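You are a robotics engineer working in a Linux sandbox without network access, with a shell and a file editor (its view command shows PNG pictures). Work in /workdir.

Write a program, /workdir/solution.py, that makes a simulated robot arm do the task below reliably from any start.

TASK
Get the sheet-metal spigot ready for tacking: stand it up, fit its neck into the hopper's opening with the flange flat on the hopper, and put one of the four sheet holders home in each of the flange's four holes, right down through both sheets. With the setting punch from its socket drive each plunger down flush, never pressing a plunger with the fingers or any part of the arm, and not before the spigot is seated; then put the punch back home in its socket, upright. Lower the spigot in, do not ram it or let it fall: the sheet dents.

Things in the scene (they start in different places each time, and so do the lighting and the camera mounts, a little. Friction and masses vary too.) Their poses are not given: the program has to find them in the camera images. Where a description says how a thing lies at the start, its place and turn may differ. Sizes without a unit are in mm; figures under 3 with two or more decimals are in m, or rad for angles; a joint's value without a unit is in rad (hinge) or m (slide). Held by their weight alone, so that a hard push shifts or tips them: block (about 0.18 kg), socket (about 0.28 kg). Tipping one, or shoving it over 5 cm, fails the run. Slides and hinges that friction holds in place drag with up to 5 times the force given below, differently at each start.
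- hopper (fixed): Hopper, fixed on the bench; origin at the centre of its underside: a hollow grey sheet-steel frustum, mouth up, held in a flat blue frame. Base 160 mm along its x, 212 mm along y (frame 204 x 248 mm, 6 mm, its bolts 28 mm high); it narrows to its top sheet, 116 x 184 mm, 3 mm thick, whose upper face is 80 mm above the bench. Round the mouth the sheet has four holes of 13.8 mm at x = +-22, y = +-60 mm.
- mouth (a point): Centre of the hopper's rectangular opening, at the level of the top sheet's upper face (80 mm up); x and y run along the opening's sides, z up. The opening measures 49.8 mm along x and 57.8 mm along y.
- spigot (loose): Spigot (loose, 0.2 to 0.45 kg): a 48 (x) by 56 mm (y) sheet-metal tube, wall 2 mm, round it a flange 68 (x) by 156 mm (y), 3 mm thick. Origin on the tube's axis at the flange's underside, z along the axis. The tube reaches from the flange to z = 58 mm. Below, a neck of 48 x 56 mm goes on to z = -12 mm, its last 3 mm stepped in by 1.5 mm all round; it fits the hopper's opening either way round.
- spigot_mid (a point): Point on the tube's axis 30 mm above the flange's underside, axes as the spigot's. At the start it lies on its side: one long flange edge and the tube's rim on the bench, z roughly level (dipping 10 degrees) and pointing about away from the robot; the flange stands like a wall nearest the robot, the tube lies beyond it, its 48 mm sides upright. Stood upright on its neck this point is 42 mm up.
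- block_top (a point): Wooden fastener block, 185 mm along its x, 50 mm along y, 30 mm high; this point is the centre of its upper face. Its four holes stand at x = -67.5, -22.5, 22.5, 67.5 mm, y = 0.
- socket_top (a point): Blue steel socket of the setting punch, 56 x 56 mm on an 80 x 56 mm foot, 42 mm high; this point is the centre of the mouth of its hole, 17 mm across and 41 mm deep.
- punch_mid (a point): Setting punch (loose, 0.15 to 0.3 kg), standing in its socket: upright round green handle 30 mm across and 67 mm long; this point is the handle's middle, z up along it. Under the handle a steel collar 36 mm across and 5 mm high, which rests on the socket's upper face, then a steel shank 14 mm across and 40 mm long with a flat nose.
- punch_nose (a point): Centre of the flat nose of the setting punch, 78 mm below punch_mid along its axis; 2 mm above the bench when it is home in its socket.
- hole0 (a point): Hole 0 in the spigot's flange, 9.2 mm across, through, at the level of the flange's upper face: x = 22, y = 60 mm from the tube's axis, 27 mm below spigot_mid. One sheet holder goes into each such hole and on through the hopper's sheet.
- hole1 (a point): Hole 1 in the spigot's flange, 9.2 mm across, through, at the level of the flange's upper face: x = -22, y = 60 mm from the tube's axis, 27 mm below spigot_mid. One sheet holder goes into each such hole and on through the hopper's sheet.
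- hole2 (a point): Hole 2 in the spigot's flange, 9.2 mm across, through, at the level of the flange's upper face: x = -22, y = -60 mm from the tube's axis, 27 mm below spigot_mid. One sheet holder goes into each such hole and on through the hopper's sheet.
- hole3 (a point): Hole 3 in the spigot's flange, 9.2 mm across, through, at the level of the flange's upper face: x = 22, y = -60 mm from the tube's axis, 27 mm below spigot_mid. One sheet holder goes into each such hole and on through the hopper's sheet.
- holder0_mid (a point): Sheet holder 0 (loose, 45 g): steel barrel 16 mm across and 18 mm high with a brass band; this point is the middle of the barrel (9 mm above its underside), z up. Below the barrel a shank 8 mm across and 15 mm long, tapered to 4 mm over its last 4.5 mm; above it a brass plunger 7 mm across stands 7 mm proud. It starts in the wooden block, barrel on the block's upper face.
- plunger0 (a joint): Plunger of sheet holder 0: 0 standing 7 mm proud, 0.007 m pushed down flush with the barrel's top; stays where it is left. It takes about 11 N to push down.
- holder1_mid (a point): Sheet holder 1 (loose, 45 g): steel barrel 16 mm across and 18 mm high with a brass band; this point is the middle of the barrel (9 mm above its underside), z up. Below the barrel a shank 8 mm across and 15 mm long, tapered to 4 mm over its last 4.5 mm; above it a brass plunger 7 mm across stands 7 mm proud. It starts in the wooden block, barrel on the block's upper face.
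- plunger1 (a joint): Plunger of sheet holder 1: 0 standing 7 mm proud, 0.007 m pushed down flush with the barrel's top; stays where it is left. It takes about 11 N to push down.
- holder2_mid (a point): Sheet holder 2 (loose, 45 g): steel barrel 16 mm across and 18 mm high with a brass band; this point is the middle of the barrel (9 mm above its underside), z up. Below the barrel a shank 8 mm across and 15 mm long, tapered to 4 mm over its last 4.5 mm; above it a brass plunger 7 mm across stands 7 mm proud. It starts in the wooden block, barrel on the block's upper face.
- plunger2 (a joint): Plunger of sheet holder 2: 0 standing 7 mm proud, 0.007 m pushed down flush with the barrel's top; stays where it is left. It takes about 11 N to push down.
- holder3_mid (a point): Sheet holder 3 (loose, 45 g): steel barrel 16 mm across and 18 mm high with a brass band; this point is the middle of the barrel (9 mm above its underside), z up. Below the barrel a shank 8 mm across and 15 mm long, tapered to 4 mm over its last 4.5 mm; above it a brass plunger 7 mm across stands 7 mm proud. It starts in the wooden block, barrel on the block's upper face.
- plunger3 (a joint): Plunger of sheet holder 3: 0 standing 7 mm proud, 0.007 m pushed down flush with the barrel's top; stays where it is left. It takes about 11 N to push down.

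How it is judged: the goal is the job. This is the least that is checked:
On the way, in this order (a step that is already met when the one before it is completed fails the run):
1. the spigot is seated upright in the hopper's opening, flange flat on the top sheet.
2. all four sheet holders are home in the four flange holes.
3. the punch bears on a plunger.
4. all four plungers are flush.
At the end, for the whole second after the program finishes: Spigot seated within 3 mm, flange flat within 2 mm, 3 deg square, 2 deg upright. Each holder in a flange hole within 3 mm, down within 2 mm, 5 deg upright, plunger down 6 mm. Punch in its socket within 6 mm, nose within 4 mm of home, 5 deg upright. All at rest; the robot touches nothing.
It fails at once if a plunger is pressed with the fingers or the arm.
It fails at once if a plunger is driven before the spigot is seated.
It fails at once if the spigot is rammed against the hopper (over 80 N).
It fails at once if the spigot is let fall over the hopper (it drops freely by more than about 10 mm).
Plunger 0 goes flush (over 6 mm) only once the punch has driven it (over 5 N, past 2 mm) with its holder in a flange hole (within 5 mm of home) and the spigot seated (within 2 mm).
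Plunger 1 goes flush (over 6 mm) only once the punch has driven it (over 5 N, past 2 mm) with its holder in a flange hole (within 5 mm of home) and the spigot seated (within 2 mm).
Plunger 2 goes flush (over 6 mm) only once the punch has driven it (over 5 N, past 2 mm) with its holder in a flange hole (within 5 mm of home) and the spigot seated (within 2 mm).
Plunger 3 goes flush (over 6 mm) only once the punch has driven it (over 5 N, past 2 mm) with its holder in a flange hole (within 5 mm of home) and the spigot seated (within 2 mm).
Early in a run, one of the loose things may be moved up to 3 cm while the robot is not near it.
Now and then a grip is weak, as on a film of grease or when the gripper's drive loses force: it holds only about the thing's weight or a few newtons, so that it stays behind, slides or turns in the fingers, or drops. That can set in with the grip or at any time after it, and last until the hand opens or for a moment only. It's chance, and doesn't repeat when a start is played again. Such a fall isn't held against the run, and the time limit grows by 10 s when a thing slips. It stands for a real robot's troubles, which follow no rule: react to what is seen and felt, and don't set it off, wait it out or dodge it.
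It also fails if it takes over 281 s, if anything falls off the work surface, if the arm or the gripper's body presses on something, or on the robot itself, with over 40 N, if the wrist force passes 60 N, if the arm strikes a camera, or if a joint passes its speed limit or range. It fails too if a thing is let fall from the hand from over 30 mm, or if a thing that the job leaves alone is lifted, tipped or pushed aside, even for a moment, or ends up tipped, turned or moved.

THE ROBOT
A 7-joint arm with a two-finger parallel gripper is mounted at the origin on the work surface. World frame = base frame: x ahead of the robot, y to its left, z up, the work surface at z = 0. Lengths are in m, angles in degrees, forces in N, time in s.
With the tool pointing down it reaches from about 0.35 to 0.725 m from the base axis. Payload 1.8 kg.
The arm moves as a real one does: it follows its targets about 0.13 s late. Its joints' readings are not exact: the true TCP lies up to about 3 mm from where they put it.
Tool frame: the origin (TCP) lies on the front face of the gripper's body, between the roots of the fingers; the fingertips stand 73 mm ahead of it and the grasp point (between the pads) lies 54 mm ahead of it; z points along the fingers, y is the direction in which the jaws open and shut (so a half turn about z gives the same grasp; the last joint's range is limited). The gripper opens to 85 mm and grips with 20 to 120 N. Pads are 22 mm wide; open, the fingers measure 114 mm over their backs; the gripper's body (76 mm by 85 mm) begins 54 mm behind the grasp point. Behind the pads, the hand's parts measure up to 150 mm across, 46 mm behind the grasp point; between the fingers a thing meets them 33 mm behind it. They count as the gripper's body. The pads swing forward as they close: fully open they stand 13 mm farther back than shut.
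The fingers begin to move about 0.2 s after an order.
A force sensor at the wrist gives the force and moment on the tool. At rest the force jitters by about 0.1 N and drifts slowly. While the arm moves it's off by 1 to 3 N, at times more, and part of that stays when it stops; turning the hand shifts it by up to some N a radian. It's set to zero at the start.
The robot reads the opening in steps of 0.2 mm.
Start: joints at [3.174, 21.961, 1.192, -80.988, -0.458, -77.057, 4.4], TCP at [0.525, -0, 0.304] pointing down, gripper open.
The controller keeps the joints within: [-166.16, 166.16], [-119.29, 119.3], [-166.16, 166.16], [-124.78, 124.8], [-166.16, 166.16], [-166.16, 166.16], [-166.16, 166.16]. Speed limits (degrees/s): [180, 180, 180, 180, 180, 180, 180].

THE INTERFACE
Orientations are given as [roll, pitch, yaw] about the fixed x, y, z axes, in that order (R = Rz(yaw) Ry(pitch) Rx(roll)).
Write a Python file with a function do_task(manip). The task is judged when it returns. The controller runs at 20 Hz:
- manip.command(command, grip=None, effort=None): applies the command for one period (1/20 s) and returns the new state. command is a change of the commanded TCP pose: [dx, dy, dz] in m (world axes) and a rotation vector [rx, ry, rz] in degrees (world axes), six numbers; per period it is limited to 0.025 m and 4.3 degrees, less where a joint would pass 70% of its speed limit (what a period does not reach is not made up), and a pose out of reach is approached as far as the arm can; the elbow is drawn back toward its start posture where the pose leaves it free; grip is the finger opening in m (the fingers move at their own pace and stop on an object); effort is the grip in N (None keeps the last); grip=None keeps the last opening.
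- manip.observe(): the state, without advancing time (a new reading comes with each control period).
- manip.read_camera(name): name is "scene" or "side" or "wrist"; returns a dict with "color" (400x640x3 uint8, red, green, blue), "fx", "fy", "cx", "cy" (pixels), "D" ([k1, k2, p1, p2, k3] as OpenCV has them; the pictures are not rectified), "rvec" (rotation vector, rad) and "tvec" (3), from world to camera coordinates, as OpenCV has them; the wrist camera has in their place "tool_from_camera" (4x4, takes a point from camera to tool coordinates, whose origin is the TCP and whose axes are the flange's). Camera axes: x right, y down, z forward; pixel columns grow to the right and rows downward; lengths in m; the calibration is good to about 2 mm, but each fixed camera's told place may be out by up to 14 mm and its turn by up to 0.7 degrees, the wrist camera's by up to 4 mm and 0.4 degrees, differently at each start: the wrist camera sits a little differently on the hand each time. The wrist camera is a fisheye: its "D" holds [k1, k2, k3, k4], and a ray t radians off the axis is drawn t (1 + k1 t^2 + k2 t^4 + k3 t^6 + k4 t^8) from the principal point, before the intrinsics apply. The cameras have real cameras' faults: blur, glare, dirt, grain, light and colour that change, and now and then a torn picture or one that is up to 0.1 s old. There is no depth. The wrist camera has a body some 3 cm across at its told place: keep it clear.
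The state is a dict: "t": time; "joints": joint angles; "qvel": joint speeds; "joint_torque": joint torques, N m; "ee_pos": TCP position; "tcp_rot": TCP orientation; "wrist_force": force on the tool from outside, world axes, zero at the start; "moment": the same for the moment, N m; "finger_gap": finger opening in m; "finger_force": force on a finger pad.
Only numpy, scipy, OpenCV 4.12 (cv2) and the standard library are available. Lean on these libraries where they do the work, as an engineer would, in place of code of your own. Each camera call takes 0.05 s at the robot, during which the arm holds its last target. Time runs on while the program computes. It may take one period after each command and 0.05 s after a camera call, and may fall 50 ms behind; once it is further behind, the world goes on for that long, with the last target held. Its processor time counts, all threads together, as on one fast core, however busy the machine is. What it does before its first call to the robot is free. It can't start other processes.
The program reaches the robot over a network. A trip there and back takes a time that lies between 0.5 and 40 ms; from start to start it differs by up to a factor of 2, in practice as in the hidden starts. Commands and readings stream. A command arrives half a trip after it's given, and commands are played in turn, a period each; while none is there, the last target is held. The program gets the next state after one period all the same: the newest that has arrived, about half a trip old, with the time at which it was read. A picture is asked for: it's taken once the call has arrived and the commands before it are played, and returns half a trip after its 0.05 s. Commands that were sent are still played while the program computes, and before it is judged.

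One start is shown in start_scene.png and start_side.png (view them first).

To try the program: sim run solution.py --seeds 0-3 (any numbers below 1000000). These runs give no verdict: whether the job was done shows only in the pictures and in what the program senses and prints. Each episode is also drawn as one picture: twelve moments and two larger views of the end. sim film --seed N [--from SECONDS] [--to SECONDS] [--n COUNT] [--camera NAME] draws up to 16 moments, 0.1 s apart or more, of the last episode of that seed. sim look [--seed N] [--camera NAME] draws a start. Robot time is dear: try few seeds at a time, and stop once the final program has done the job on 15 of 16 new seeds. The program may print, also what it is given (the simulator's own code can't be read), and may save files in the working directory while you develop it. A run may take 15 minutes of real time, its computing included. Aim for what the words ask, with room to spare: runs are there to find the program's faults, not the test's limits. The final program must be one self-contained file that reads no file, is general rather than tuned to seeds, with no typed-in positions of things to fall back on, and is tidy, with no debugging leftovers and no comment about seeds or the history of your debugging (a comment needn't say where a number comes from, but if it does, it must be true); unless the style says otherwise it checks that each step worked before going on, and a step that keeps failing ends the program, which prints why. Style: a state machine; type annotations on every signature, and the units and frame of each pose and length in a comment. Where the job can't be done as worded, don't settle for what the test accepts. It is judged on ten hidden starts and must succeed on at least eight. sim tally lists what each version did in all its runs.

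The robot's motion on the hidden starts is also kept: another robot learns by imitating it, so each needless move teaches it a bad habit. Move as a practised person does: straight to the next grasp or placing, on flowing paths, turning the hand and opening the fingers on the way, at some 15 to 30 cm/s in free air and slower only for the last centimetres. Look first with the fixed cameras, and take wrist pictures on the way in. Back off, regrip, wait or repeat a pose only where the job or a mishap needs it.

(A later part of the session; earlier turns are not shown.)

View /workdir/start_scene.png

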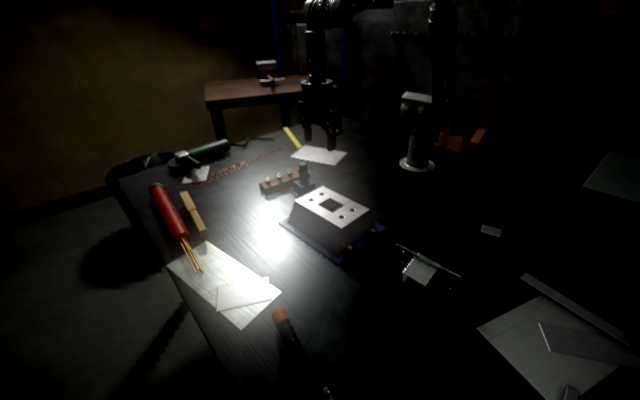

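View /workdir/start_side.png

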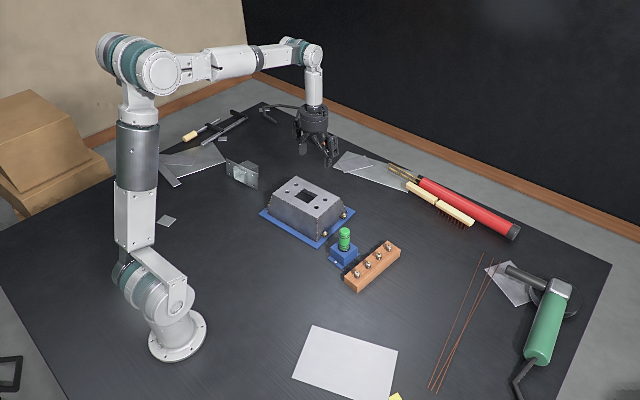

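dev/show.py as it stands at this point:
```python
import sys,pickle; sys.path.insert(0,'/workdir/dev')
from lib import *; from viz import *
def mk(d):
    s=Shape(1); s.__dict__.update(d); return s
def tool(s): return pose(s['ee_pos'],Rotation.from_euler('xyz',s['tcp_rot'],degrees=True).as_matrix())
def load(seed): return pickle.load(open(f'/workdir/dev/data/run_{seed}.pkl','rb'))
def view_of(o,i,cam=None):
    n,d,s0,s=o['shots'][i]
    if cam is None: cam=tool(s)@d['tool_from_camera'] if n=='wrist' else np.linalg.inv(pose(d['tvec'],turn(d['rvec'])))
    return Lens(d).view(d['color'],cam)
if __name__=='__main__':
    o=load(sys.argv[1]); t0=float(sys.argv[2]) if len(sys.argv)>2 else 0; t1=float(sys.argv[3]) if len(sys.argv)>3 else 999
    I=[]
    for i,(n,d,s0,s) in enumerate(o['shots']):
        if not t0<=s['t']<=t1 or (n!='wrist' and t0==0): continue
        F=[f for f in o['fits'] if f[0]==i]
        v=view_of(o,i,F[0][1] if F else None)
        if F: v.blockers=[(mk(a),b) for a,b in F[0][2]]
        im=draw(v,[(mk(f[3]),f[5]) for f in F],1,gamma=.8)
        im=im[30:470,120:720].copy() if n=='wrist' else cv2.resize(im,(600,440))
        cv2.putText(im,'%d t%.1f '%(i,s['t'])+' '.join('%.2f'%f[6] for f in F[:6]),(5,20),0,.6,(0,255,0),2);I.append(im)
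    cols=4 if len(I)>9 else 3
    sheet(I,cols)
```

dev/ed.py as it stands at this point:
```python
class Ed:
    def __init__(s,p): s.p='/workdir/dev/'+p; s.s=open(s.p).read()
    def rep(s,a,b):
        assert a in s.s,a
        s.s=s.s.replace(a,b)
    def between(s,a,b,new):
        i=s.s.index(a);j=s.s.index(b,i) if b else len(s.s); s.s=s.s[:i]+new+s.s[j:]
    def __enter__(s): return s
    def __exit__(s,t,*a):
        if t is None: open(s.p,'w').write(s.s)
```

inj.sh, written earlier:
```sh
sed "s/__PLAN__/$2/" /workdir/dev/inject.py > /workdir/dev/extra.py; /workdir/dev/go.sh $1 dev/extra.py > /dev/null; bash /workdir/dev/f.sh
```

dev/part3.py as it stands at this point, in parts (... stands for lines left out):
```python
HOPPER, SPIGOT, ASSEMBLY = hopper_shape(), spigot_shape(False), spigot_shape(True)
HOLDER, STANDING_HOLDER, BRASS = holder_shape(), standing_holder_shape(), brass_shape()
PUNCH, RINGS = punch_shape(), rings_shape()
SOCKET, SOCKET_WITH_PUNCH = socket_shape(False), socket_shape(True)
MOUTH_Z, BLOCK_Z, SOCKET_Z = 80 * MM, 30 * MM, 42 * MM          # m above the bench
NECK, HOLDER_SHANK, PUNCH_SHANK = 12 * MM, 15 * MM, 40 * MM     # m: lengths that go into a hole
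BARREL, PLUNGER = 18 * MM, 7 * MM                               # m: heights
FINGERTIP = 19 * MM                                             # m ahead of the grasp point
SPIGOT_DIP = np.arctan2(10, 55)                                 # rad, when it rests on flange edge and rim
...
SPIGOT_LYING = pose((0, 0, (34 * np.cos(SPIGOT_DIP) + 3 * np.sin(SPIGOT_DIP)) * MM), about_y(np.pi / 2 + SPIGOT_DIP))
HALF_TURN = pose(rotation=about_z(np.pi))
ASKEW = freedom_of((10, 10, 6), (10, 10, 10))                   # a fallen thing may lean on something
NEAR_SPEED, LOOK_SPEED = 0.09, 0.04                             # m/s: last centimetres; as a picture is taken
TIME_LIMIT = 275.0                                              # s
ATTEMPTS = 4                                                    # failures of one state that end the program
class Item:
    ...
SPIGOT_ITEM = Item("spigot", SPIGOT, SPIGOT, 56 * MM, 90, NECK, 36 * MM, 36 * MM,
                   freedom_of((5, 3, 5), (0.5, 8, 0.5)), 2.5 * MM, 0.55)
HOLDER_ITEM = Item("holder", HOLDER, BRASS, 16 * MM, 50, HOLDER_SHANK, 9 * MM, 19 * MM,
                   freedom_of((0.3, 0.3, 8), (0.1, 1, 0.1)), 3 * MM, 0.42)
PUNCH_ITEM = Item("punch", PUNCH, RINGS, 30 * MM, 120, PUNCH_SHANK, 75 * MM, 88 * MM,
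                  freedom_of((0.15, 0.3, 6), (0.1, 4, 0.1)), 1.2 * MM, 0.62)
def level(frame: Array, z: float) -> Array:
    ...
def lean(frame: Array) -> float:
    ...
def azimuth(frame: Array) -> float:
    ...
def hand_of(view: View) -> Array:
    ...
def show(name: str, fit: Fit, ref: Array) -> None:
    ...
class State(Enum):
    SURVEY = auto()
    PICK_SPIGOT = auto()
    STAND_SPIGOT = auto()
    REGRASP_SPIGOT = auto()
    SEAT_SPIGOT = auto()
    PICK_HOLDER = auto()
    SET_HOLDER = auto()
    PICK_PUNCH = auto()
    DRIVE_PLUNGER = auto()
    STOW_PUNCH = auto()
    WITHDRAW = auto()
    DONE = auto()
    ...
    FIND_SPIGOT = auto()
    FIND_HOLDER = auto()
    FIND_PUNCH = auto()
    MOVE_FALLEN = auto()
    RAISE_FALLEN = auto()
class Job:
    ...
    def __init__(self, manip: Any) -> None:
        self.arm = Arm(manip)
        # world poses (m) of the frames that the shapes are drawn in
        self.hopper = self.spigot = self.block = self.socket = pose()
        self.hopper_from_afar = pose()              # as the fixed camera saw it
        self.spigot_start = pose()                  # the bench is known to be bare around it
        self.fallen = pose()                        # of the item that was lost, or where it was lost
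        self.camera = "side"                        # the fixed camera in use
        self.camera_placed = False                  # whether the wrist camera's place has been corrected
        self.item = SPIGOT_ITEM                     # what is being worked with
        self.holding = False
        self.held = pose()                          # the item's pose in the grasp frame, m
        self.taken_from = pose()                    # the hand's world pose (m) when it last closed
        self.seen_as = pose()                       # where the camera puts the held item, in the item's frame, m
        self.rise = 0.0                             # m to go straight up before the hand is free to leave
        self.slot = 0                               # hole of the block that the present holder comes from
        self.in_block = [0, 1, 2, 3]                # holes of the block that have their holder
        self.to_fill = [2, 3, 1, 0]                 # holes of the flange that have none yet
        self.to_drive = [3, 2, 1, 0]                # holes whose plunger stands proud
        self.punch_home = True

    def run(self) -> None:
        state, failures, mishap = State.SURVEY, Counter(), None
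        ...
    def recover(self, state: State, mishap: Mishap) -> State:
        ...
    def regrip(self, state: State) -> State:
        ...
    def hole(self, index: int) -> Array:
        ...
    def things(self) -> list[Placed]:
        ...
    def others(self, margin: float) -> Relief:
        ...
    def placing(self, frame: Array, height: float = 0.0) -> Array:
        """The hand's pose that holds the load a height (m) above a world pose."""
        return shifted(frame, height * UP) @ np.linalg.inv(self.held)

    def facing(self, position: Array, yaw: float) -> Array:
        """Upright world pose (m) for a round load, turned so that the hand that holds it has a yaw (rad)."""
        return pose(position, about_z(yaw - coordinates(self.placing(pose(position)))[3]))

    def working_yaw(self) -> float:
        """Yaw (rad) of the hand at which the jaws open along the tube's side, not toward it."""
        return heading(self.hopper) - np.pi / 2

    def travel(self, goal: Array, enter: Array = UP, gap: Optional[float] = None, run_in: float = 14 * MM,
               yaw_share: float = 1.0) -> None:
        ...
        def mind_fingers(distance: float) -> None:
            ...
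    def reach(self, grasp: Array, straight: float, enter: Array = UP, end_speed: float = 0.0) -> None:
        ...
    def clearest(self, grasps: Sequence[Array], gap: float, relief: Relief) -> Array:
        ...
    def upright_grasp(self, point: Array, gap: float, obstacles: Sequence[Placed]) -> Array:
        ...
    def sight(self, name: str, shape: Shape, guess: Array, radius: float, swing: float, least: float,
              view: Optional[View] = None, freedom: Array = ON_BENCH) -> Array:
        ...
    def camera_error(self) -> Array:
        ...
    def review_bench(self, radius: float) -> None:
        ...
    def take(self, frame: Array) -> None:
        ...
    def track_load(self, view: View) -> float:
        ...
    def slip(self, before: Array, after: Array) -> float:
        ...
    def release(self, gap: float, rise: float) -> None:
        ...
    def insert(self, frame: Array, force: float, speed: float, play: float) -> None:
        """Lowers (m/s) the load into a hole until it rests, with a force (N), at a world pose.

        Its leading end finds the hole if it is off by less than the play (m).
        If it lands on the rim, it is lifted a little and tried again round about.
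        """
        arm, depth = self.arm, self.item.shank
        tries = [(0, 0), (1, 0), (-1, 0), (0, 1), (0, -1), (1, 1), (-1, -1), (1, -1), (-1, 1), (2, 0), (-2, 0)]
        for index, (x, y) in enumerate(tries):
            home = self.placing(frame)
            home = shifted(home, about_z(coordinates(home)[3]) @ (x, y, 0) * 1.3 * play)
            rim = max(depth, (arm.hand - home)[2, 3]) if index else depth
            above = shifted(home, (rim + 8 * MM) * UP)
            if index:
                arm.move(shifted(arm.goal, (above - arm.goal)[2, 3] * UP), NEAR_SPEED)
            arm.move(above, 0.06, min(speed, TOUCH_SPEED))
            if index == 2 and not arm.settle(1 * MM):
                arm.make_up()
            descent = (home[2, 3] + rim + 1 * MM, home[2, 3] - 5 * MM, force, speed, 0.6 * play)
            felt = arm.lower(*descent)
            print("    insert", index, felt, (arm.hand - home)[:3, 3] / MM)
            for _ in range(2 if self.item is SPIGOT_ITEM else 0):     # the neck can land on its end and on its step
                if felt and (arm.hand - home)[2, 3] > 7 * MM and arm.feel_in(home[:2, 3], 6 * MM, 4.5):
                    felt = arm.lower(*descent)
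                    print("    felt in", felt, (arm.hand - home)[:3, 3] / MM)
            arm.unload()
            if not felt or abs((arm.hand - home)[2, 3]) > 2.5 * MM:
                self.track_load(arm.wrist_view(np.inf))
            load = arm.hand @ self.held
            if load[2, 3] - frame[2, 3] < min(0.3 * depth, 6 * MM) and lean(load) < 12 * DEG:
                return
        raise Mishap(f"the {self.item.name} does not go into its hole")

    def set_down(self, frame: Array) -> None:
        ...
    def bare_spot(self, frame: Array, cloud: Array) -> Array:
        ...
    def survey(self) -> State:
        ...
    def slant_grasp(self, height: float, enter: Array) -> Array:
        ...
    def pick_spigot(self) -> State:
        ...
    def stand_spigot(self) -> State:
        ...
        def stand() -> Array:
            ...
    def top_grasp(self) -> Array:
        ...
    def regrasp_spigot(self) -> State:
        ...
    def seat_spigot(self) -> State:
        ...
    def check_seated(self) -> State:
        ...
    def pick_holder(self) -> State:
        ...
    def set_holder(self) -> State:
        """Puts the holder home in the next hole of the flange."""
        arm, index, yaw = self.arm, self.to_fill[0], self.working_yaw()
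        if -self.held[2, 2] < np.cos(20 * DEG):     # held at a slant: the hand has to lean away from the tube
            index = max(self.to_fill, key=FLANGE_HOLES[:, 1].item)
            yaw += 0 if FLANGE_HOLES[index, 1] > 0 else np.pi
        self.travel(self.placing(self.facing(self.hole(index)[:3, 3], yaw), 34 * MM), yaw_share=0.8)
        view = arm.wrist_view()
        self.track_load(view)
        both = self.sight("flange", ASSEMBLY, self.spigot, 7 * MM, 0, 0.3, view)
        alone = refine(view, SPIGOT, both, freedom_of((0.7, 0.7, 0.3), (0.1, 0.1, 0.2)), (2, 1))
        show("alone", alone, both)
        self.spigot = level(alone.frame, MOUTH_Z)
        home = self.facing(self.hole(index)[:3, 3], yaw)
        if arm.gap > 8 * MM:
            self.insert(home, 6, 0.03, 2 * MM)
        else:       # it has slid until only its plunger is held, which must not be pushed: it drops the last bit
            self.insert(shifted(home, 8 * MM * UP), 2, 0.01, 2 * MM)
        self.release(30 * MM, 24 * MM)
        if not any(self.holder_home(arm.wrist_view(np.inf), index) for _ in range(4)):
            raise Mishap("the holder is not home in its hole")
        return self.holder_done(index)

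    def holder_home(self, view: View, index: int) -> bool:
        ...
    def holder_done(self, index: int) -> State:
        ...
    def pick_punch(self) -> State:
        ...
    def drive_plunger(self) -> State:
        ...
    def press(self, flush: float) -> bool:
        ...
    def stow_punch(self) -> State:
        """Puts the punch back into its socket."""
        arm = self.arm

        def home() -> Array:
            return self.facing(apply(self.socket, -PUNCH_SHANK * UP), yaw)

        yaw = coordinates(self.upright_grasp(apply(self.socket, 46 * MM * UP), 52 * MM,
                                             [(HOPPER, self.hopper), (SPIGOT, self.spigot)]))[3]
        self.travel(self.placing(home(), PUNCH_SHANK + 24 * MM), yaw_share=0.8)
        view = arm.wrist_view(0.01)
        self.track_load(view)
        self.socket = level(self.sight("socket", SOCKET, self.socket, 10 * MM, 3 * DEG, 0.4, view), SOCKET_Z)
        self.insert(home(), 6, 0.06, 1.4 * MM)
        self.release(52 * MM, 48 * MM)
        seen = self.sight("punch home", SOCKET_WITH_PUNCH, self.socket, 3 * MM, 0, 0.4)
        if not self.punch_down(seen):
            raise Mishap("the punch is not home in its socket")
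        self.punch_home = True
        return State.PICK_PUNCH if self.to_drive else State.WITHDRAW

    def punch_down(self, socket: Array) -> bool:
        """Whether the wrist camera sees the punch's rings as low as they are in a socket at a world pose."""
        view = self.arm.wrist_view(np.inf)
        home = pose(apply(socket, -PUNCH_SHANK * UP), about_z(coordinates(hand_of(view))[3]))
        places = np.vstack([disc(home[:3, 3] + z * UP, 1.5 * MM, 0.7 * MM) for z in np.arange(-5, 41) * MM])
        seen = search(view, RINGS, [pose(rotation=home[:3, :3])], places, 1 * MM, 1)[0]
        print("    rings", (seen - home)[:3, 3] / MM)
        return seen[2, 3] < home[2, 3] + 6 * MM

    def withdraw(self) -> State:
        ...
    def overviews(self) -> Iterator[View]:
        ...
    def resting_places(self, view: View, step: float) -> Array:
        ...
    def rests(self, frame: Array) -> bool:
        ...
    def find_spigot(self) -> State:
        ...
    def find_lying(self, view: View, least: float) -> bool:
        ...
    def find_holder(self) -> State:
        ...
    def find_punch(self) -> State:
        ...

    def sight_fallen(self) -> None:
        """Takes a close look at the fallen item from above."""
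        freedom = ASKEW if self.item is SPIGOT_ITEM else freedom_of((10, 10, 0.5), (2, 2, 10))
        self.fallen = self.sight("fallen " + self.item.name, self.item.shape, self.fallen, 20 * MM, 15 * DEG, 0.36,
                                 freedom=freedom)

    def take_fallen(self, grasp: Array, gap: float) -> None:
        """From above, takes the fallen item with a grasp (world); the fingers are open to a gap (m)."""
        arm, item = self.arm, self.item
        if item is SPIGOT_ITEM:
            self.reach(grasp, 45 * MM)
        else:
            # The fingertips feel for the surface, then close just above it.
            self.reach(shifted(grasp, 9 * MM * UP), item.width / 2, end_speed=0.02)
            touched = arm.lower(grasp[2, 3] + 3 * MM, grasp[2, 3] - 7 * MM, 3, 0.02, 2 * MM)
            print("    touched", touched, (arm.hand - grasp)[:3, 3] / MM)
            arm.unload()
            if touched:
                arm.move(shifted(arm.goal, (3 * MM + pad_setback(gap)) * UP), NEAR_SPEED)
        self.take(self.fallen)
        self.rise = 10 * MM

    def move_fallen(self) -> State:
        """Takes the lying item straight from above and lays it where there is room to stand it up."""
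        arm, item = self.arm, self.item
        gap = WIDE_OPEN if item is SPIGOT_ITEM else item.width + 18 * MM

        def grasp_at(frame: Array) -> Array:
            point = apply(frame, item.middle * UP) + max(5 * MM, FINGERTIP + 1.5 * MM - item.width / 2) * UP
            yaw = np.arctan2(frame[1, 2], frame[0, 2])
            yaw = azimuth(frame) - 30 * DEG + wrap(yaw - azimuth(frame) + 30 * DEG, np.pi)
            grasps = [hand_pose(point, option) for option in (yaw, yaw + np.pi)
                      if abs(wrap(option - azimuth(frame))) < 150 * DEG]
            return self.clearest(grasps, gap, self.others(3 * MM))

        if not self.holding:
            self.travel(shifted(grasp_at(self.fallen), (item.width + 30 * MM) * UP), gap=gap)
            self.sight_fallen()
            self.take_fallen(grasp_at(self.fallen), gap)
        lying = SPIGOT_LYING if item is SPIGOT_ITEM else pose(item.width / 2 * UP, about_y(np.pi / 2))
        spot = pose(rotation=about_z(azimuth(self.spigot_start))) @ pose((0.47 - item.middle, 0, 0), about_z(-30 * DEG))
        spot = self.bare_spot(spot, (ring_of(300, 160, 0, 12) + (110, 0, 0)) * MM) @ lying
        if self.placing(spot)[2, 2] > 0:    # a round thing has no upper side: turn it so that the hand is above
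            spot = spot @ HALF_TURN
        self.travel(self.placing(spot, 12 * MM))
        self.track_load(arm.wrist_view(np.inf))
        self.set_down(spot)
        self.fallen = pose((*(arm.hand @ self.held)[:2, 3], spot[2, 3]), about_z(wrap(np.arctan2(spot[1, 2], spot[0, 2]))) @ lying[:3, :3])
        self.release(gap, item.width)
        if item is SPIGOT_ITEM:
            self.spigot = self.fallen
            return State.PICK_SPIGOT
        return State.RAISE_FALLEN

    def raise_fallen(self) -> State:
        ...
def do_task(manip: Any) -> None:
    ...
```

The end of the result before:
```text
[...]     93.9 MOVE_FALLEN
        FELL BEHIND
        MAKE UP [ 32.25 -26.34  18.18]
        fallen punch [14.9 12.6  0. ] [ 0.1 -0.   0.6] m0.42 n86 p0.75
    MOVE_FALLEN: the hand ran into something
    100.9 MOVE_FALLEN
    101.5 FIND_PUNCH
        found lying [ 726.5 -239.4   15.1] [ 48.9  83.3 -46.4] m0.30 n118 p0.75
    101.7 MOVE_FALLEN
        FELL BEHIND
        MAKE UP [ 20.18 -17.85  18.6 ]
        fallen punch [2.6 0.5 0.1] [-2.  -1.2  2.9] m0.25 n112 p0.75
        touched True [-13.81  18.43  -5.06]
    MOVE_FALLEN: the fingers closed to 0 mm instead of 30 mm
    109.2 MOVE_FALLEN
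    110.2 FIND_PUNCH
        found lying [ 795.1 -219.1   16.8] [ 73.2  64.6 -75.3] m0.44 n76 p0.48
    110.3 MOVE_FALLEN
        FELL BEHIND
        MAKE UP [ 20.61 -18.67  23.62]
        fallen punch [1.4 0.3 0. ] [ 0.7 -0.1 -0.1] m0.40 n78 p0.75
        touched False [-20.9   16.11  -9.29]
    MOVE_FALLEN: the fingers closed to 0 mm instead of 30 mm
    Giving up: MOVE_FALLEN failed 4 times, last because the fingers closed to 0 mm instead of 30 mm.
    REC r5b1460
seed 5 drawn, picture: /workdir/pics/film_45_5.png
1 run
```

```bash
cd /workdir/dev; cp data/run_5.pkl data/run_5b.pkl; python3 show.py 5 82 111; cd ..;  sim film --seed 5 --from 81.4 --to 92 --n 12 --camera side | tail -1
```

View /workdir/m.png

```text
picture: /workdir/pics/part_1_5.png
```

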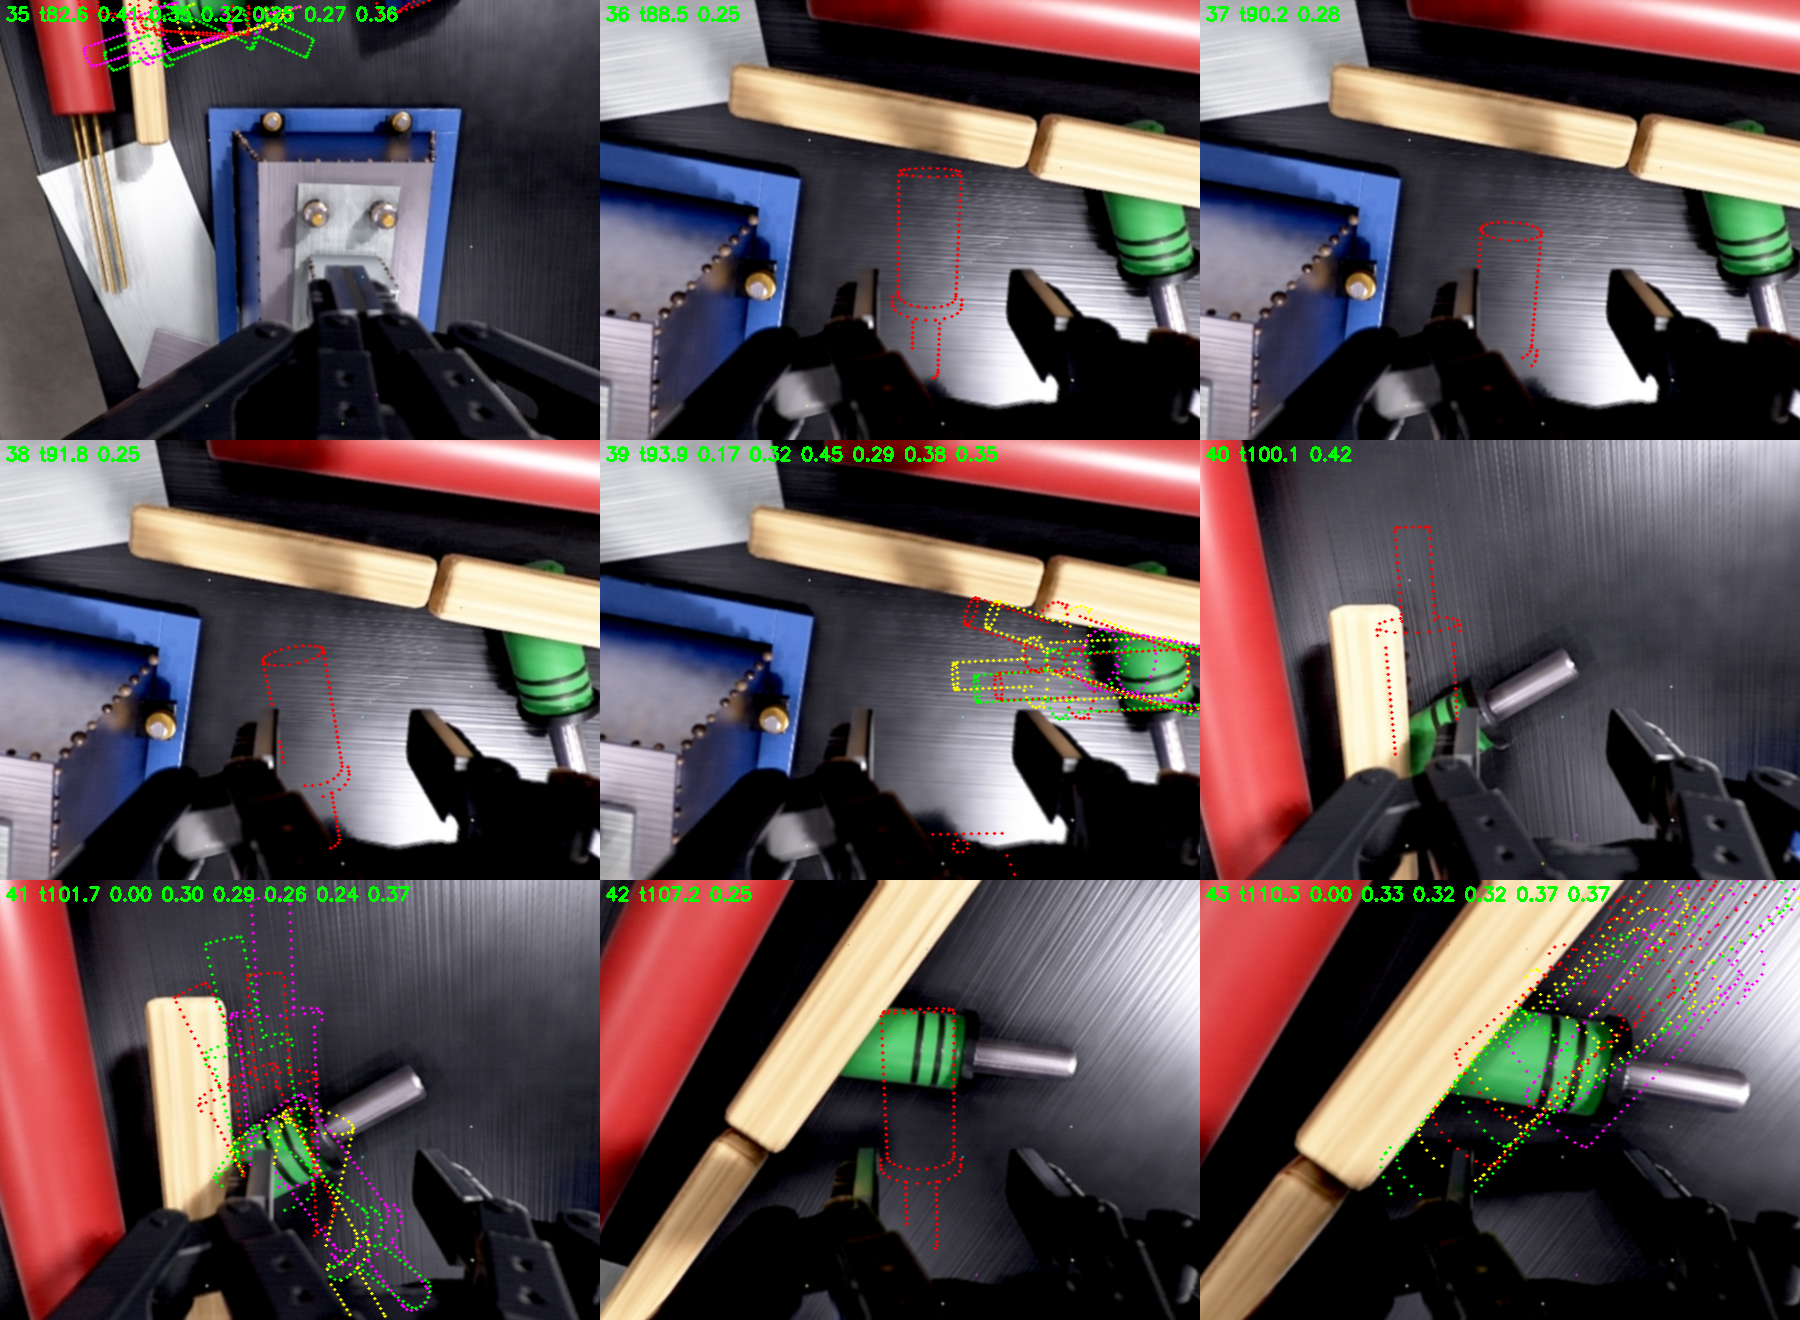

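```bash
cd /workdir/dev && python3 - <<'E'
from ed import Ed
with Ed('part3.py') as e:
    e.rep('''            return self.clearest(grasps, gap, self.others(3 * MM))
''','''            grasp = self.clearest(grasps, gap, self.others(3 * MM))
            for tilt in np.arange(0, 23, 2) * DEG:      # far out, the fingers have to point outward
                tilted = pose(point, turn(about_z(azimuth(grasp)) @ (0, -tilt, 0)) @ grasp[:3, :3])
                if stretch(shifted(tilted, 60 * MM * UP)) < STRETCHED and norm(point[:2]) > 0.35:
                    return tilted
            raise Mishap(f"the {item.name} lies out of reach")
''')
    e.rep("pose((0.47 - item.middle, 0, 0), about_z(-30 * DEG))","pose((0.5 - item.middle, 0, 0), about_z(-30 * DEG))")
    e.rep("20 * MM, 15 * DEG, 0.36,\n                                 freedom=freedom)","20 * MM, 15 * DEG, 0.42,\n                                 freedom=freedom)")
E
cd ..; bash dev/inj.sh 7 "('seat_spigot',1,1.0),('drive_plunger',2,0.4)" | tail -n +12 | grep -v "m0.00 n0"
```

```text
        set down True [564.44 339.2   12.46] [ 69.  79. -29. -61. -42. -81. 130.]
    11.0 REGRASP_SPIGOT
        spigot standing [ 1.8 -3.3 -1. ] [ 0.3  0.2 -0. ] m0.66 n221 p0.00
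        taken [ 0.3 -0.8 -1.7] [0.3 0.3 0.1] m0.73 n226 p0.00
        camera [-0.   -0.19 -1.68]
    11.8 SEAT_SPIGOT
    INJECT ('seat_spigot', 1, 1.0) [570.68 296.4  126.92]
    SEAT_SPIGOT: it slipped out of the fingers
    13.8 SEAT_SPIGOT
    14.0 FIND_SPIGOT
        left behind [ 2.5 -2.4 -1.8] [ 0.  -0.   6.2] m0.12 n261 p0.00
        left behind [22.6 -5.2  0.1] [-0.1  0.   7.1] m0.15 n303 p0.00
        found spigot [600.3 225.5  11.3] [  0.4   0.2 133.1] m0.78 n280 p0.00
    19.6 REGRASP_SPIGOT
        spigot standing [ 0.9 -0.1 -0.6] [ 0.2  0.2 -0. ] m0.77 n265 p0.00
        taken [ 0.2 -0.2  0.4] [0.3 0.3 0.1] m0.70 n198 p0.00
    21.0 SEAT_SPIGOT
        hopper [ 0.1  0.2 -0.1] [0.  0.1 0. ] m0.91 n86 p0.31
        hopper [0.1 0.1 0.1] [0.  0.1 0. ] m0.82 n65 p0.28
        insert 0 True [ 0.32 -0.08  0.13]
        spigot seated [-0.4  0.6  0.6] [0.  0.4 0.1] m0.62 n217 p0.00
    26.2 PICK_HOLDER
        block [-1.3 -2.6 -0.1] [ 0.  0. -0.] m0.64 n306 p0.99
        taken [ 0.5 -0.1 -0. ] [-0.  0.  0.] m0.47 n34 p1.00
    30.5 SET_HOLDER
    SET_HOLDER: the grip has gone weak
    30.6 SET_HOLDER
        taken [ 0.5 -0.6 -0. ] [0. 0. 0.] m0.42 n34 p1.00
    31.6 SET_HOLDER
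        load [-0.   0.  -0.1] [-0.  0.  0.] m0.39 n34 p1.00
        flange [-0.4  0.2 -0.1] [-0.   0.  -0.2] m0.79 n118 p0.00
        insert 0 True [ 0.04 -0.11  0.56]
        home [ 0.5 -1.  -1.8] [-0.  0.  0.] m0.41 n63 p1.00
    35.7 PICK_HOLDER
        block [-1.7  0.5 -0.1] [0. 0. 0.] m0.66 n275 p0.99
        taken [ 0.2 -0.1 -0. ] [-0.  0. -0.] m0.49 n35 p1.00
    39.1 SET_HOLDER
        flange [-0.4 -0.4 -0.1] [0. 0. 0.] m0.69 n124 p0.00
        insert 0 True [ 0.03 -0.07 -0.16]
        home [ 0.3 -0.8 -1.3] [-0.  0.  0.] m0.40 n61 p1.00
    43.2 PICK_HOLDER
        block [-2.7  0.5  0.1] [ 0.   0.  -0.1] m0.67 n248 p1.00
        taken [ 0.5 -0.1 -0. ] [-0.  0. -0.] m0.47 n34 p1.00
    46.6 SET_HOLDER
    SET_HOLDER: the grip has gone weak
    46.7 SET_HOLDER
        taken [ 0.3 -0.2 -0. ] [-0.  0.  0.] m0.44 n34 p1.00
    47.6 SET_HOLDER
        flange [ 0.5 -0.  -0.3] [0.1 0.  0.2] m0.64 n207 p0.00
        insert 0 True [ 0.   -0.03 -0.27]
        home [-0.  -0.6 -0.2] [ 0.  0. -0.] m0.58 n62 p1.00
    51.9 PICK_HOLDER
        block [-2.6  0.8  0.2] [0.  0.1 0.1] m0.68 n225 p1.00
        taken [ 0.5 -0.5 -0. ] [-0.  0. -0.] m0.47 n34 p1.00
    55.6 SET_HOLDER
    SET_HOLDER: the grip has gone weak
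    55.8 SET_HOLDER
        taken [ 0.5 -0.5 -0. ] [-0.  0.  0.] m0.47 n35 p1.00
    56.7 SET_HOLDER
        flange [-0.1 -0.2 -0.7] [0.1 0.1 0.1] m0.60 n231 p0.00
        insert 0 True [ 0.   -0.03 -0.27]
        home [ 0.2 -0.2 -1.1] [-0. -0.  0.] m0.40 n61 p1.00
    61.0 PICK_PUNCH
        punch [-2.2 -0.5 -0.1] [-0.   0.   0.2] m0.67 n170 p1.27
        taken [-0.   0.3 -0. ] [ 0.  0. -0.] m0.86 n97 p1.64
    65.4 DRIVE_PLUNGER
        pressed -0.3 stroke 7.3 slide 13 [-3.46  0.43 21.08]
    69.3 DRIVE_PLUNGER
    INJECT ('drive_plunger', 2, 0.4) [607.34 -48.39 190.43]
    DRIVE_PLUNGER: it slipped out of the fingers
    70.4 DRIVE_PLUNGER
    70.6 FIND_PUNCH
        found lying [345.   55.9  16. ] [ 14.   88.4 -14.2] m0.60 n120 p1.00
    70.7 MOVE_FALLEN
        fallen punch [-22.9   3.7   0.1] [0.1 0.3 4.2] m0.56 n102 p0.81
        touched False [ 0.01  0.   -7.34]
    MOVE_FALLEN: the hand is pressing too hard on something
    75.6 MOVE_FALLEN
    76.4 FIND_PUNCH
        found lying [313.1  61.8  15.1] [  9.9  87.  -10.3] m0.58 n73 p1.00
    76.6 MOVE_FALLEN
        fallen punch [ 3.1 -2.1 -0.1] [-0.2 -0.8  0.5] m0.63 n120 p0.98
        touched False [ 0.02 -0.04 -7.34]
        taken [-2.7 -6.8 -1.1] [ 0.  0. -0.] m0.18 n95 p0.40
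        wide [1.2 0.1 5.2] [-0.5  5.  -0. ] m0.74 n99 p0.16
        SLIP 5.116213025996677
        set down True [347.1  245.37  25.22] [  32.   35.    3. -102.   -0.  -46.   29.]
    83.5 RAISE_FALLEN
        fallen punch [-1.2  0.5  0.1] [ 0.3 -2.8  0.3] m0.63 n110 p1.00
        touched True [-0.01 -0.02 -4.09]
        taken [-2.4  4.3  1.6] [ 0. -0. -0.] m0.11 n19 p0.04
    88.2 STOW_PUNCH
        load [-1.2 -7.3  0.4] [-4.8  0.8 -0. ] m0.16 n29 p0.00
        wide [ 6.4 39.8 23.5] [26.6 -4.4  0.1] m0.23 n90 p0.07
        socket [-12.2   7.2   0. ] [-0.  -0.   4.3] m0.38 n19 p0.41
        insert 0 True [ 1.38 -1.47 39.2 ]
        load [ 0.1 -0.4  1.3] [-1.   0.1  0. ] m0.12 n33 p0.00
        wide [ 6.7 46.3  9.5] [32.8 -4.8 -0.1] m0.27 n75 p0.04
        insert 1 True [ 1.76 -0.85 39.09]
        load [-0.1 -0.8  1. ] [-1.1  0.2  0. ] m0.11 n32 p-0.00
        wide [ 6.5 45.   8.5] [32.  -4.7 -0.2] m0.29 n76 p0.01
        insert 2 True [ 1.66 -0.95 39.09]
        load [-0.1 -0.6  0.9] [-0.9  0.1  0. ] m0.12 n34 p0.01
        wide [ 5.7 39.1 22.1] [26.2 -3.8 -0.2] m0.27 n86 p0.11
        insert 3 True [ 1.77 -0.87 39.01]
        load [ 0.  -0.4  0.4] [-0.5  0.1  0. ] m0.09 n28 p0.01
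        wide [ 6.5 45.1  8.7] [32.1 -4.7 -0.2] m0.30 n76 p0.01
        insert 4 True [ 1.87 -1.3  39.11]
        load [ 0.   0.3 -0.4] [ 0.4 -0.1 -0. ] m0.10 n29 p0.01
        wide [ 5.2 35.4 19.1] [24.5 -3.5 -0.1] m0.26 n84 p0.12
        insert 5 True [ 2.5  -0.48 38.96]
        load [-1.1 -7.1 -0.2] [-4.3  0.6  0. ] m0.15 n30 p0.01
        wide [ 6.7 45.  15.2] [31.2 -4.5 -0.2] m0.24 n83 p0.04
        insert 6 True [ 1.46 -1.62 39.09]
        load [-0.1 -0.5  1.2] [-1.   0.1  0. ] m0.10 n30 p0.01
        wide [ 6.4 44.9  8.4] [32.  -4.7 -0.2] m0.29 n75 p0.01
        insert 7 True [ 2.28 -0.73 39.12]
        load [-0.9 -6.2 -0.2] [-3.7  0.5  0. ] m0.14 n29 p0.02
        wide [ 6.2 43.4  8.7] [31.  -4.5 -0.1] m0.30 n75 p0.03
        insert 8 True [ 2.24 -0.23 38.93]
        load [-0.9 -6.7 -0.5] [-3.9  0.6  0. ] m0.11 n29 p0.01
        wide [ 2.  13.9 15.1] [ 8.7 -1.3 -0. ] m0.18 n77 p0.05
        insert 9 True [ 1.3  -1.67 39.12]
        load [-0.1 -0.4  0.8] [-0.7  0.1  0. ] m0.11 n32 p0.00
        wide [ 6.5 44.5  9.3] [31.6 -4.7 -0.2] m0.27 n76 p0.02
        insert 10 True [ 1.75 -0.82 39.06]
        load [-1.1 -7.6  0.8] [-5.1  0.8  0. ] m0.16 n31 p0.01
        wide [ 6.3 44.1  9.1] [31.4 -4.6 -0.2] m0.31 n76 p0.02
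    STOW_PUNCH: the punch does not go into its hole
    114.2 STOW_PUNCH
    114.6 STOW_PUNCH
        load [-1.1 -6.8 -0.5] [-4.   0.6 -0. ] m0.12 n29 p0.01
        wide [ 6.1 39.2 23.2] [26.3 -4.3  0.1] m0.23 n88 p0.10
        socket [-10.5  -1.2   0. ] [-0.  -0.  -5.3] m0.41 n18 p0.37
        insert 0 True [ 1.19 -2.71 39.16]
        load [-0.1 -0.5  0.7] [-0.7  0.1  0. ] m0.10 n29 p0.00
        wide [ 5.9 40.2 22.8] [26.8 -3.9 -0.1] m0.26 n89 p0.11
        insert 1 True [ 2.13 -0.58 39.17]
        load [-0.9 -6.1 -0.5] [-3.5  0.5  0. ] m0.13 n27 p0.02
        wide [ 6.6 44.5 14.7] [31.  -4.5 -0.1] m0.22 n81 p0.04
        insert 2 True [ 1.51 -1.99 39.22]
        load [ 0.1 -0.1  0.4] [-0.3  0.   0. ] m0.10 n28 p0.00
        wide [ 6.9 46.6  9.9] [33.  -4.9 -0.1] m0.28 n76 p0.06
        insert 3 True [ 2.12 -0.65 39.17]
      File "/workdir/dev/trial.py", line 1953, in do_task
        print('REC',name); _pk.dump(_REC,open(f'/workdir/dev/data/{name}.pkl','wb'))
                           ~~~~~~~~^^^^^^^^^^^^^^^^^^^^^^^^^^^^^^^^^^^^^^^^^^^^^^^^^
    OSError: [Errno 27] File too large
     [-0.9 -6.1 -0.4] [-3.6  0.5  0. ] m0.14 n29 p0.02
        wide [  7.4  51.  -14.5] [32.3 -4.7 -0.1] m0.23 n53 p-0.01
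        insert 4 True [ 1.53 -0.95 39.22]
        load [-0.9 -6.  -0.6] [-3.4  0.5  0. ] m0.13 n29 p0.02
        wide [ 6.4 44.5  9.4] [31.6 -4.6 -0.2] m0.28 n75 p0.02
        insert 5 True [ 2.49 -0.59 39.18]
        load [-0.8 -6.  -0.5] [-3.5  0.5  0. ] m0.17 n32 p0.02
        wide [ 5.7 39.9 22.7] [26.7 -3.9 -0.1] m0.25 n88 p0.10
        insert 6 True [ 1.21 -2.2  39.21]
        load [-1.  -7.4  0.7] [-5.   0.7  0. ] m0.15 n30 p0.02
        wide [ 6.6 45.9  9.2] [32.6 -4.8 -0.1] m0.29 n75 p0.02
        insert 7 True [ 1.55 -1.18 39.22]
        load [-0.1 -0.3  0.7] [-0.6  0.1  0. ] m0.13 n26 p0.01
        wide [ 5.7 39.2 22.3] [26.3 -3.8 -0.1] m0.27 n86 p0.11
        insert 8 True [ 2.05 -1.33 39.19]
        load [-0.8 -5.8 -0.5] [-3.3  0.5  0. ] m0.14 n30 p0.02
        wide [  7.1  48.5 -15.5] [31.  -4.5 -0.1] m0.22 n53 p0.14
        insert 9 True [ 1.26 -2.14 39.18]
        load [-0.8 -5.7 -0.7] [-3.2  0.5  0. ] m0.15 n30 p0.03
        wide [ 6.6 45.3  9.9] [32.1 -4.7 -0.1] m0.29 n75 p0.02
        insert 10 True [ 1.68 -1.12 39.2 ]
        load [-0.1 -0.6  0.8] [-0.8  0.1  0. ] m0.11 n28 p0.01
        wide [ 7.8 53.4 14.9] [36.8 -5.4 -0.2] m0.30 n73 p0.01
    STOW_PUNCH: the punch does not go into its hole
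    137.3 STOW_PUNCH
    137.7 STOW_PUNCH
        load [-1.  -6.4 -0.4] [-3.9  0.6 -0. ] m0.13 n29 p0.02
        wide [  3.9  24.8 -10.7] [17.  -2.7  0.1] m0.25 n53 p0.07
        socket [ 1.4  0.  -0. ] [-0.  -0.   0.9] m0.18 n12 p0.34
        socket [-11.4   8.1   0. ] [ 0.  -0.  -8.6] m0.35 n20 p0.39
        insert 0 True [ 1.08 -1.61 38.9 ]
        load [-0.9 -6.3 -0.6] [-3.6  0.5  0. ] m0.16 n29 p0.02
        wide [ 6.8 46.6  9.8] [33.  -4.9 -0.2] m0.25 n77 p0.07
        insert 1 True [ 1.83 -0.79 38.95]
        load [-0.5 -4.  -2.1] [-1.3  0.2  0. ] m0.16 n31 p0.01
        wide [ 5.8 39.8 22.6] [26.7 -3.9 -0.2] m0.23 n88 p0.08
        insert 2 True [ 2.37 -0.29 39.02]
        load [-0.8 -5.7 -0.6] [-3.2  0.5  0. ] m0.14 n30 p0.02
        wide [ -7.2 -48.9  26.1] [-32.7   4.7   0.2] m0.20 n93 p0.02
        insert 3 True [ 2.83 -0.72 39.08]
        load [-0.6 -4.4 -1.7] [-1.8  0.3  0. ] m0.15 n33 p-0.01
        wide [ 5.6 39.7 22.5] [26.6 -3.8 -0.1] m0.24 n89 p0.08
        insert 4 True [ 1.23 -1.21 38.73]
        load [-0.8 -5.8 -0.4] [-3.4  0.5  0. ] m0.17 n28 p0.02
        wide [ 5.8 39.7 22.5] [26.6 -3.9 -0.2] m0.24 n89 p0.10
        insert 5 True [ 2.08 -0.63 39.12]
        load [-1.1 -6.8 -0.1] [-4.2  0.6  0. ] m0.13 n29 p0.01
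        wide [ 8.  53.5 17.6] [36.6 -5.4 -0.1] m0.29 n74 p0.03
        insert 6 True [ 1.12 -1.53 38.74]
        load [-0.9 -6.5 -0.1] [-3.9  0.6  0. ] m0.14 n29 p0.02
        wide [ 7.9 53.6 16.3] [36.8 -5.4 -0.2] m0.31 n74 p0.04
        insert 7 True [ 0.73 -1.84 38.58]
        load [-0.7 -5.4 -0.9] [-2.8  0.4  0. ] m0.14 n30 p0.02
        wide [ -7.3 -48.   25.4] [-31.8   4.8   0.1] m0.20 n90 p-0.03
        insert 8 True [ 1.25 -1.62 39.12]
        load [-0.6 -4.2 -1.9] [-1.5  0.2  0. ] m0.14 n31 p-0.01
        wide [ 7.1 49.5 11.9] [34.6 -5.1 -0.2] m0.26 n74 p0.03
        insert 9 True [ 1.48 -1.34 38.87]
        load [-0.8 -5.7 -0.9] [-3.   0.4  0. ] m0.12 n29 p0.01
        wide [ 7.7 52.2 15.2] [36.  -5.3 -0.2] m0.26 n74 p0.00
        insert 10 True [ 0.99 -1.73 38.98]
        load [ 0.1 -0.1  1. ] [-0.6  0.1  0. ] m0.13 n30 p0.01
        wide [ 5.8 39.8 22.7] [26.5 -3.9 -0.2] m0.28 n89 p0.07
    STOW_PUNCH: the punch does not go into its hole
    161.3 STOW_PUNCH
    161.7 STOW_PUNCH
        load [-1.2 -7.7  0.7] [-5.2  0.8 -0. ] m0.14 n29 p0.00
        wide [ 6.4 40.   6.2] [27.7 -4.4  0.1] m0.25 n69 p0.07
        socket [-11.    6.3   0. ] [-0.  -0.  -8.3] m0.48 n23 p0.41
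        insert 0 True [ 1.62 -2.38  0.93]
    STOW_PUNCH: the punch is not home in its socket
    Giving up: STOW_PUNCH failed 4 times, last because the punch is not home in its socket.
    REC re083fd
seed 7 drawn, picture: /workdir/pics/film_46_7.png
1 run
```

```bash
cd /workdir/dev && python3 - <<'E'
from ed import Ed
with Ed('part3.py') as e:
    e.rep('''            for _ in range(2 if self.item is SPIGOT_ITEM else 0):     # the neck can land on its end and on its step
                if felt and (arm.hand - home)[2, 3] > 7 * MM and arm.feel_in(home[:2, 3], 6 * MM, 4.5):
                    felt = arm.lower(*descent)
                    print("    felt in", felt, (arm.hand - home)[:3, 3] / MM)
''','''            for _ in range(2):      # the neck can land on its end and again on its step
                on_rim = felt and (arm.hand - home)[2, 3] > depth - 5 * MM
                if not (on_rim and arm.feel_in(home[:2, 3], 6 * MM, 0.6 * force)):
                    break
                felt = arm.lower(*descent)
                print("    felt in", felt, (arm.hand - home)[:3, 3] / MM)
''')
    e.rep("tries = [(0, 0), (1, 0), (-1, 0), (0, 1), (0, -1), (1, 1), (-1, -1), (1, -1), (-1, 1), (2, 0), (-2, 0)]","tries = [(0, 0), (2, 0), (-2, 0), (0, 2), (0, -2)]")
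    e.rep("(x, y, 0) * 1.3 * play)","(x, y, 0) * play)")
    e.rep("If it lands on the rim, it is lifted a little and tried again round about.","If it lands on the rim it feels for the hole; failing that, it is lifted and tried a little to one side.")
    e.rep("if index == 2 and not","if index == 1 and not")
    e.rep("        if -self.held[2, 2] < np.cos(20 * DEG):     # held at a slant: the hand has to lean away from the tube","        if self.held_aslant():      # the hand has to lean away from the tube")
    e.rep('''    def working_yaw(''','''    def held_aslant(self) -> bool:
        """Whether the load's axis is well off the line of the fingers."""
        return bool(-self.held[2, 2] < np.cos(20 * DEG))

    def working_yaw(''')
    e.between("        self.travel(self.placing(home(), PUNCH_SHANK + 24 * MM), yaw_share=0.8)","        self.punch_home = True\n        return State.PICK_PUNCH if self.to_drive else State.WITHDRAW\n\n    def punch_down",'''        aslant = self.held_aslant()     # the punch then hides the socket unless the hand stops short of it
        short = about_z(yaw) @ (-70 * MM * aslant, 0, 0)
        self.travel(shifted(self.placing(home(), PUNCH_SHANK + 24 * MM), short), yaw_share=0.8)
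        view = arm.wrist_view(0.01)
        self.track_load(view)
        self.socket = level(self.sight("socket", SOCKET, self.socket, 15 * MM, 6 * DEG, 0.4, view), SOCKET_Z)
        if aslant:
            arm.move(self.placing(home(), PUNCH_SHANK + 16 * MM), 0.15)
        self.insert(home(), 6, 0.06, 1.4 * MM)
        self.release(52 * MM, 48 * MM)
        if not aslant and not any(self.punch_down(arm.wrist_view(np.inf)) for _ in range(3)):
            raise Mishap("the punch is not home in its socket")
''')
    e.rep('''    def punch_down(self, socket: Array) -> bool:
        """Whether the wrist camera sees the punch's rings as low as they are in a socket at a world pose."""
        view = self.arm.wrist_view(np.inf)
        home = pose(apply(socket,''','''    def punch_down(self, view: View) -> bool:
        """Whether a picture shows the punch's rings where they are when it is home."""
        home = pose(apply(self.socket,''')
    e.rep('''        print("    rings", (seen - home)[:3, 3] / MM)
        return seen[2, 3] < home[2, 3] + 6 * MM''','''        print("    ring", (seen - home)[:3, 3] / MM, paint_score(view, RINGS, seen, np.zeros((1, 3))))
        return seen[2, 3] < home[2, 3] + 6 * MM and paint_score(view, RINGS, seen, np.zeros((1, 3)))[0] > 0.3''')
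    e.rep("grasp[2, 3] + 3 * MM, grasp[2, 3] - 7 * MM","grasp[2, 3] + 3 * MM, grasp[2, 3] - 10 * MM")
    e.between('''        """Takes a close look at the fallen item from above."""''',"    def take_fallen(",'''        """Takes a close look at the fallen item from above, and again until it has stopped rolling."""
        freedom = ASKEW if self.item is SPIGOT_ITEM else freedom_of((10, 10, 0.5), (2, 2, 10))
        for _ in range(12):
            before = self.fallen
            self.fallen = self.sight(self.item.name, self.item.shape, before, 25 * MM, 15 * DEG, 0.42, freedom=freedom)
            if self.slip(before, self.fallen) < 2 * MM:
                return

''')
with Ed('rec.py') as e:
    e.rep("print('REC',name);","print('REC',name); del _REC['shots'][110:];")
E
cd ..; bash dev/inj.sh 7 "('stand_spigot',1,1.3),('drive_plunger',2,0.4)" | tail -n +8 | grep -v "m0.00 n0" | grep -v "taken\|home\|block\|flange"
```

```text
    4.9 STAND_SPIGOT
    INJECT ('stand_spigot', 1, 1.3) [563.4  338.08 111.2 ]
    STAND_SPIGOT: it slipped out of the fingers
    7.1 STAND_SPIGOT
    7.3 FIND_SPIGOT
        left behind [-23.6 -22.3   0.3] [ 0.  -0.1 -6.2] m0.20 n73 p0.00
        left behind [ 1.5  2.  -0.6] [ 0.   0.  -6.2] m0.20 n174 p0.00
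        found spigot [508.3 365.8  11. ] [  0.4  -0.2 139.1] m0.76 n255 p0.00
    12.5 REGRASP_SPIGOT
        spigot standing [ 0.2 -0.2 -1.8] [0.2 0.2 0.1] m0.77 n270 p0.00
        camera [-0.   -0.21 -1.34]
    13.8 SEAT_SPIGOT
        hopper [ 0.1  0.4 -0.2] [0.  0.1 0. ] m0.90 n86 p0.30
        hopper [ 0.2 -0.2 -0. ] [0.  0.1 0. ] m0.84 n65 p0.28
        insert 0 True [ 0.28 -0.06  0.08]
        spigot seated [-0.2 -0.3 -0. ] [-0.1  0.4  0.2] m0.61 n212 p0.00
    19.3 PICK_HOLDER
    23.6 SET_HOLDER
        load [ 0.   0.  -0.3] [-0.  0.  0.] m0.37 n34 p1.00
        insert 0 True [ 0.04 -0.09 -0.11]
    27.8 PICK_HOLDER
    31.1 SET_HOLDER
        insert 0 True [ 0.02 -0.08 -0.16]
    35.3 PICK_HOLDER
    38.7 SET_HOLDER
        insert 0 True [ 0.03 -0.06 -0.03]
    43.0 PICK_HOLDER
    46.7 SET_HOLDER
        insert 0 True [ 0.03 -0.05 -0.03]
    51.0 PICK_PUNCH
        punch [-2.5 -0.7 -0.1] [0.  0.  0.4] m0.65 n169 p1.27
    55.4 DRIVE_PLUNGER
        wide [-0.4 -1.9 -0.9] [-1.3  0.2 -0. ] m0.83 n105 p1.72
        SLIP 2.11269435344277
        pressed -2.6 stroke 9.1 slide 13 [-4.28  0.43 22.43]
        wide [-0.3 -0.8  1.5] [-0.5  0.1 -0. ] m0.86 n100 p1.79
        SLIP 1.7726662801337532
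    59.6 STOW_PUNCH
        socket [-2.1  1.7  0. ] [-0.   0.   0.2] m0.63 n99 p0.61
        insert 0 True [ 0.17 -0.03 -0.81]
        ring [ 0.  -0.7 -3. ] [1.56]
    64.2 PICK_PUNCH
        punch [ 0.6 -0.5 -0.1] [0.  0.  0.5] m0.60 n151 p1.33
    67.4 DRIVE_PLUNGER
    INJECT ('drive_plunger', 2, 0.4) [ 519.19 -335.75   93.5 ]
    DRIVE_PLUNGER: it slipped out of the fingers
    68.6 DRIVE_PLUNGER
    68.8 FIND_PUNCH
        in socket [-1.4 12.   0. ] [ 0.   0.  -0.2] m0.37 n128 p1.44
        found lying [ 444.6 -411.2   15.2] [-37.6  83.8  37.9] m0.35 n58 p0.39
        in socket [-0.8  1.6 -0. ] [ 0.1  0.1 -0.4] m0.58 n142 p1.59
    70.6 PICK_PUNCH
        punch [-0.7  1.3 -0.1] [0.1 0.1 0.1] m0.54 n158 p1.47
    73.3 DRIVE_PLUNGER
        pressed -0.3 stroke 0.3 slide 0 [-3.77  1.26 21.35]
    77.2 DRIVE_PLUNGER
        pressed -0.1 stroke 7.3 slide 13 [-3.68  1.05 20.13]
    79.7 DRIVE_PLUNGER
        pressed -0.2 stroke 7.2 slide 12 [-3.45  0.51 19.63]
    82.8 DRIVE_PLUNGER
        pressed -0.3 stroke 7.3 slide 13 [-3.77  0.93 20.64]
    85.4 STOW_PUNCH
        socket [-2.4  1.5 -0. ] [-0.   0.  -0.9] m0.65 n105 p0.61
        insert 0 True [ 0.09 -0.38 -0.04]
        ring [ 0.  -1.4 -2. ] [1.23]
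    90.4 WITHDRAW
    REC re083fd
seed 7 drawn, picture: /workdir/pics/film_47_7.png
1 run
```

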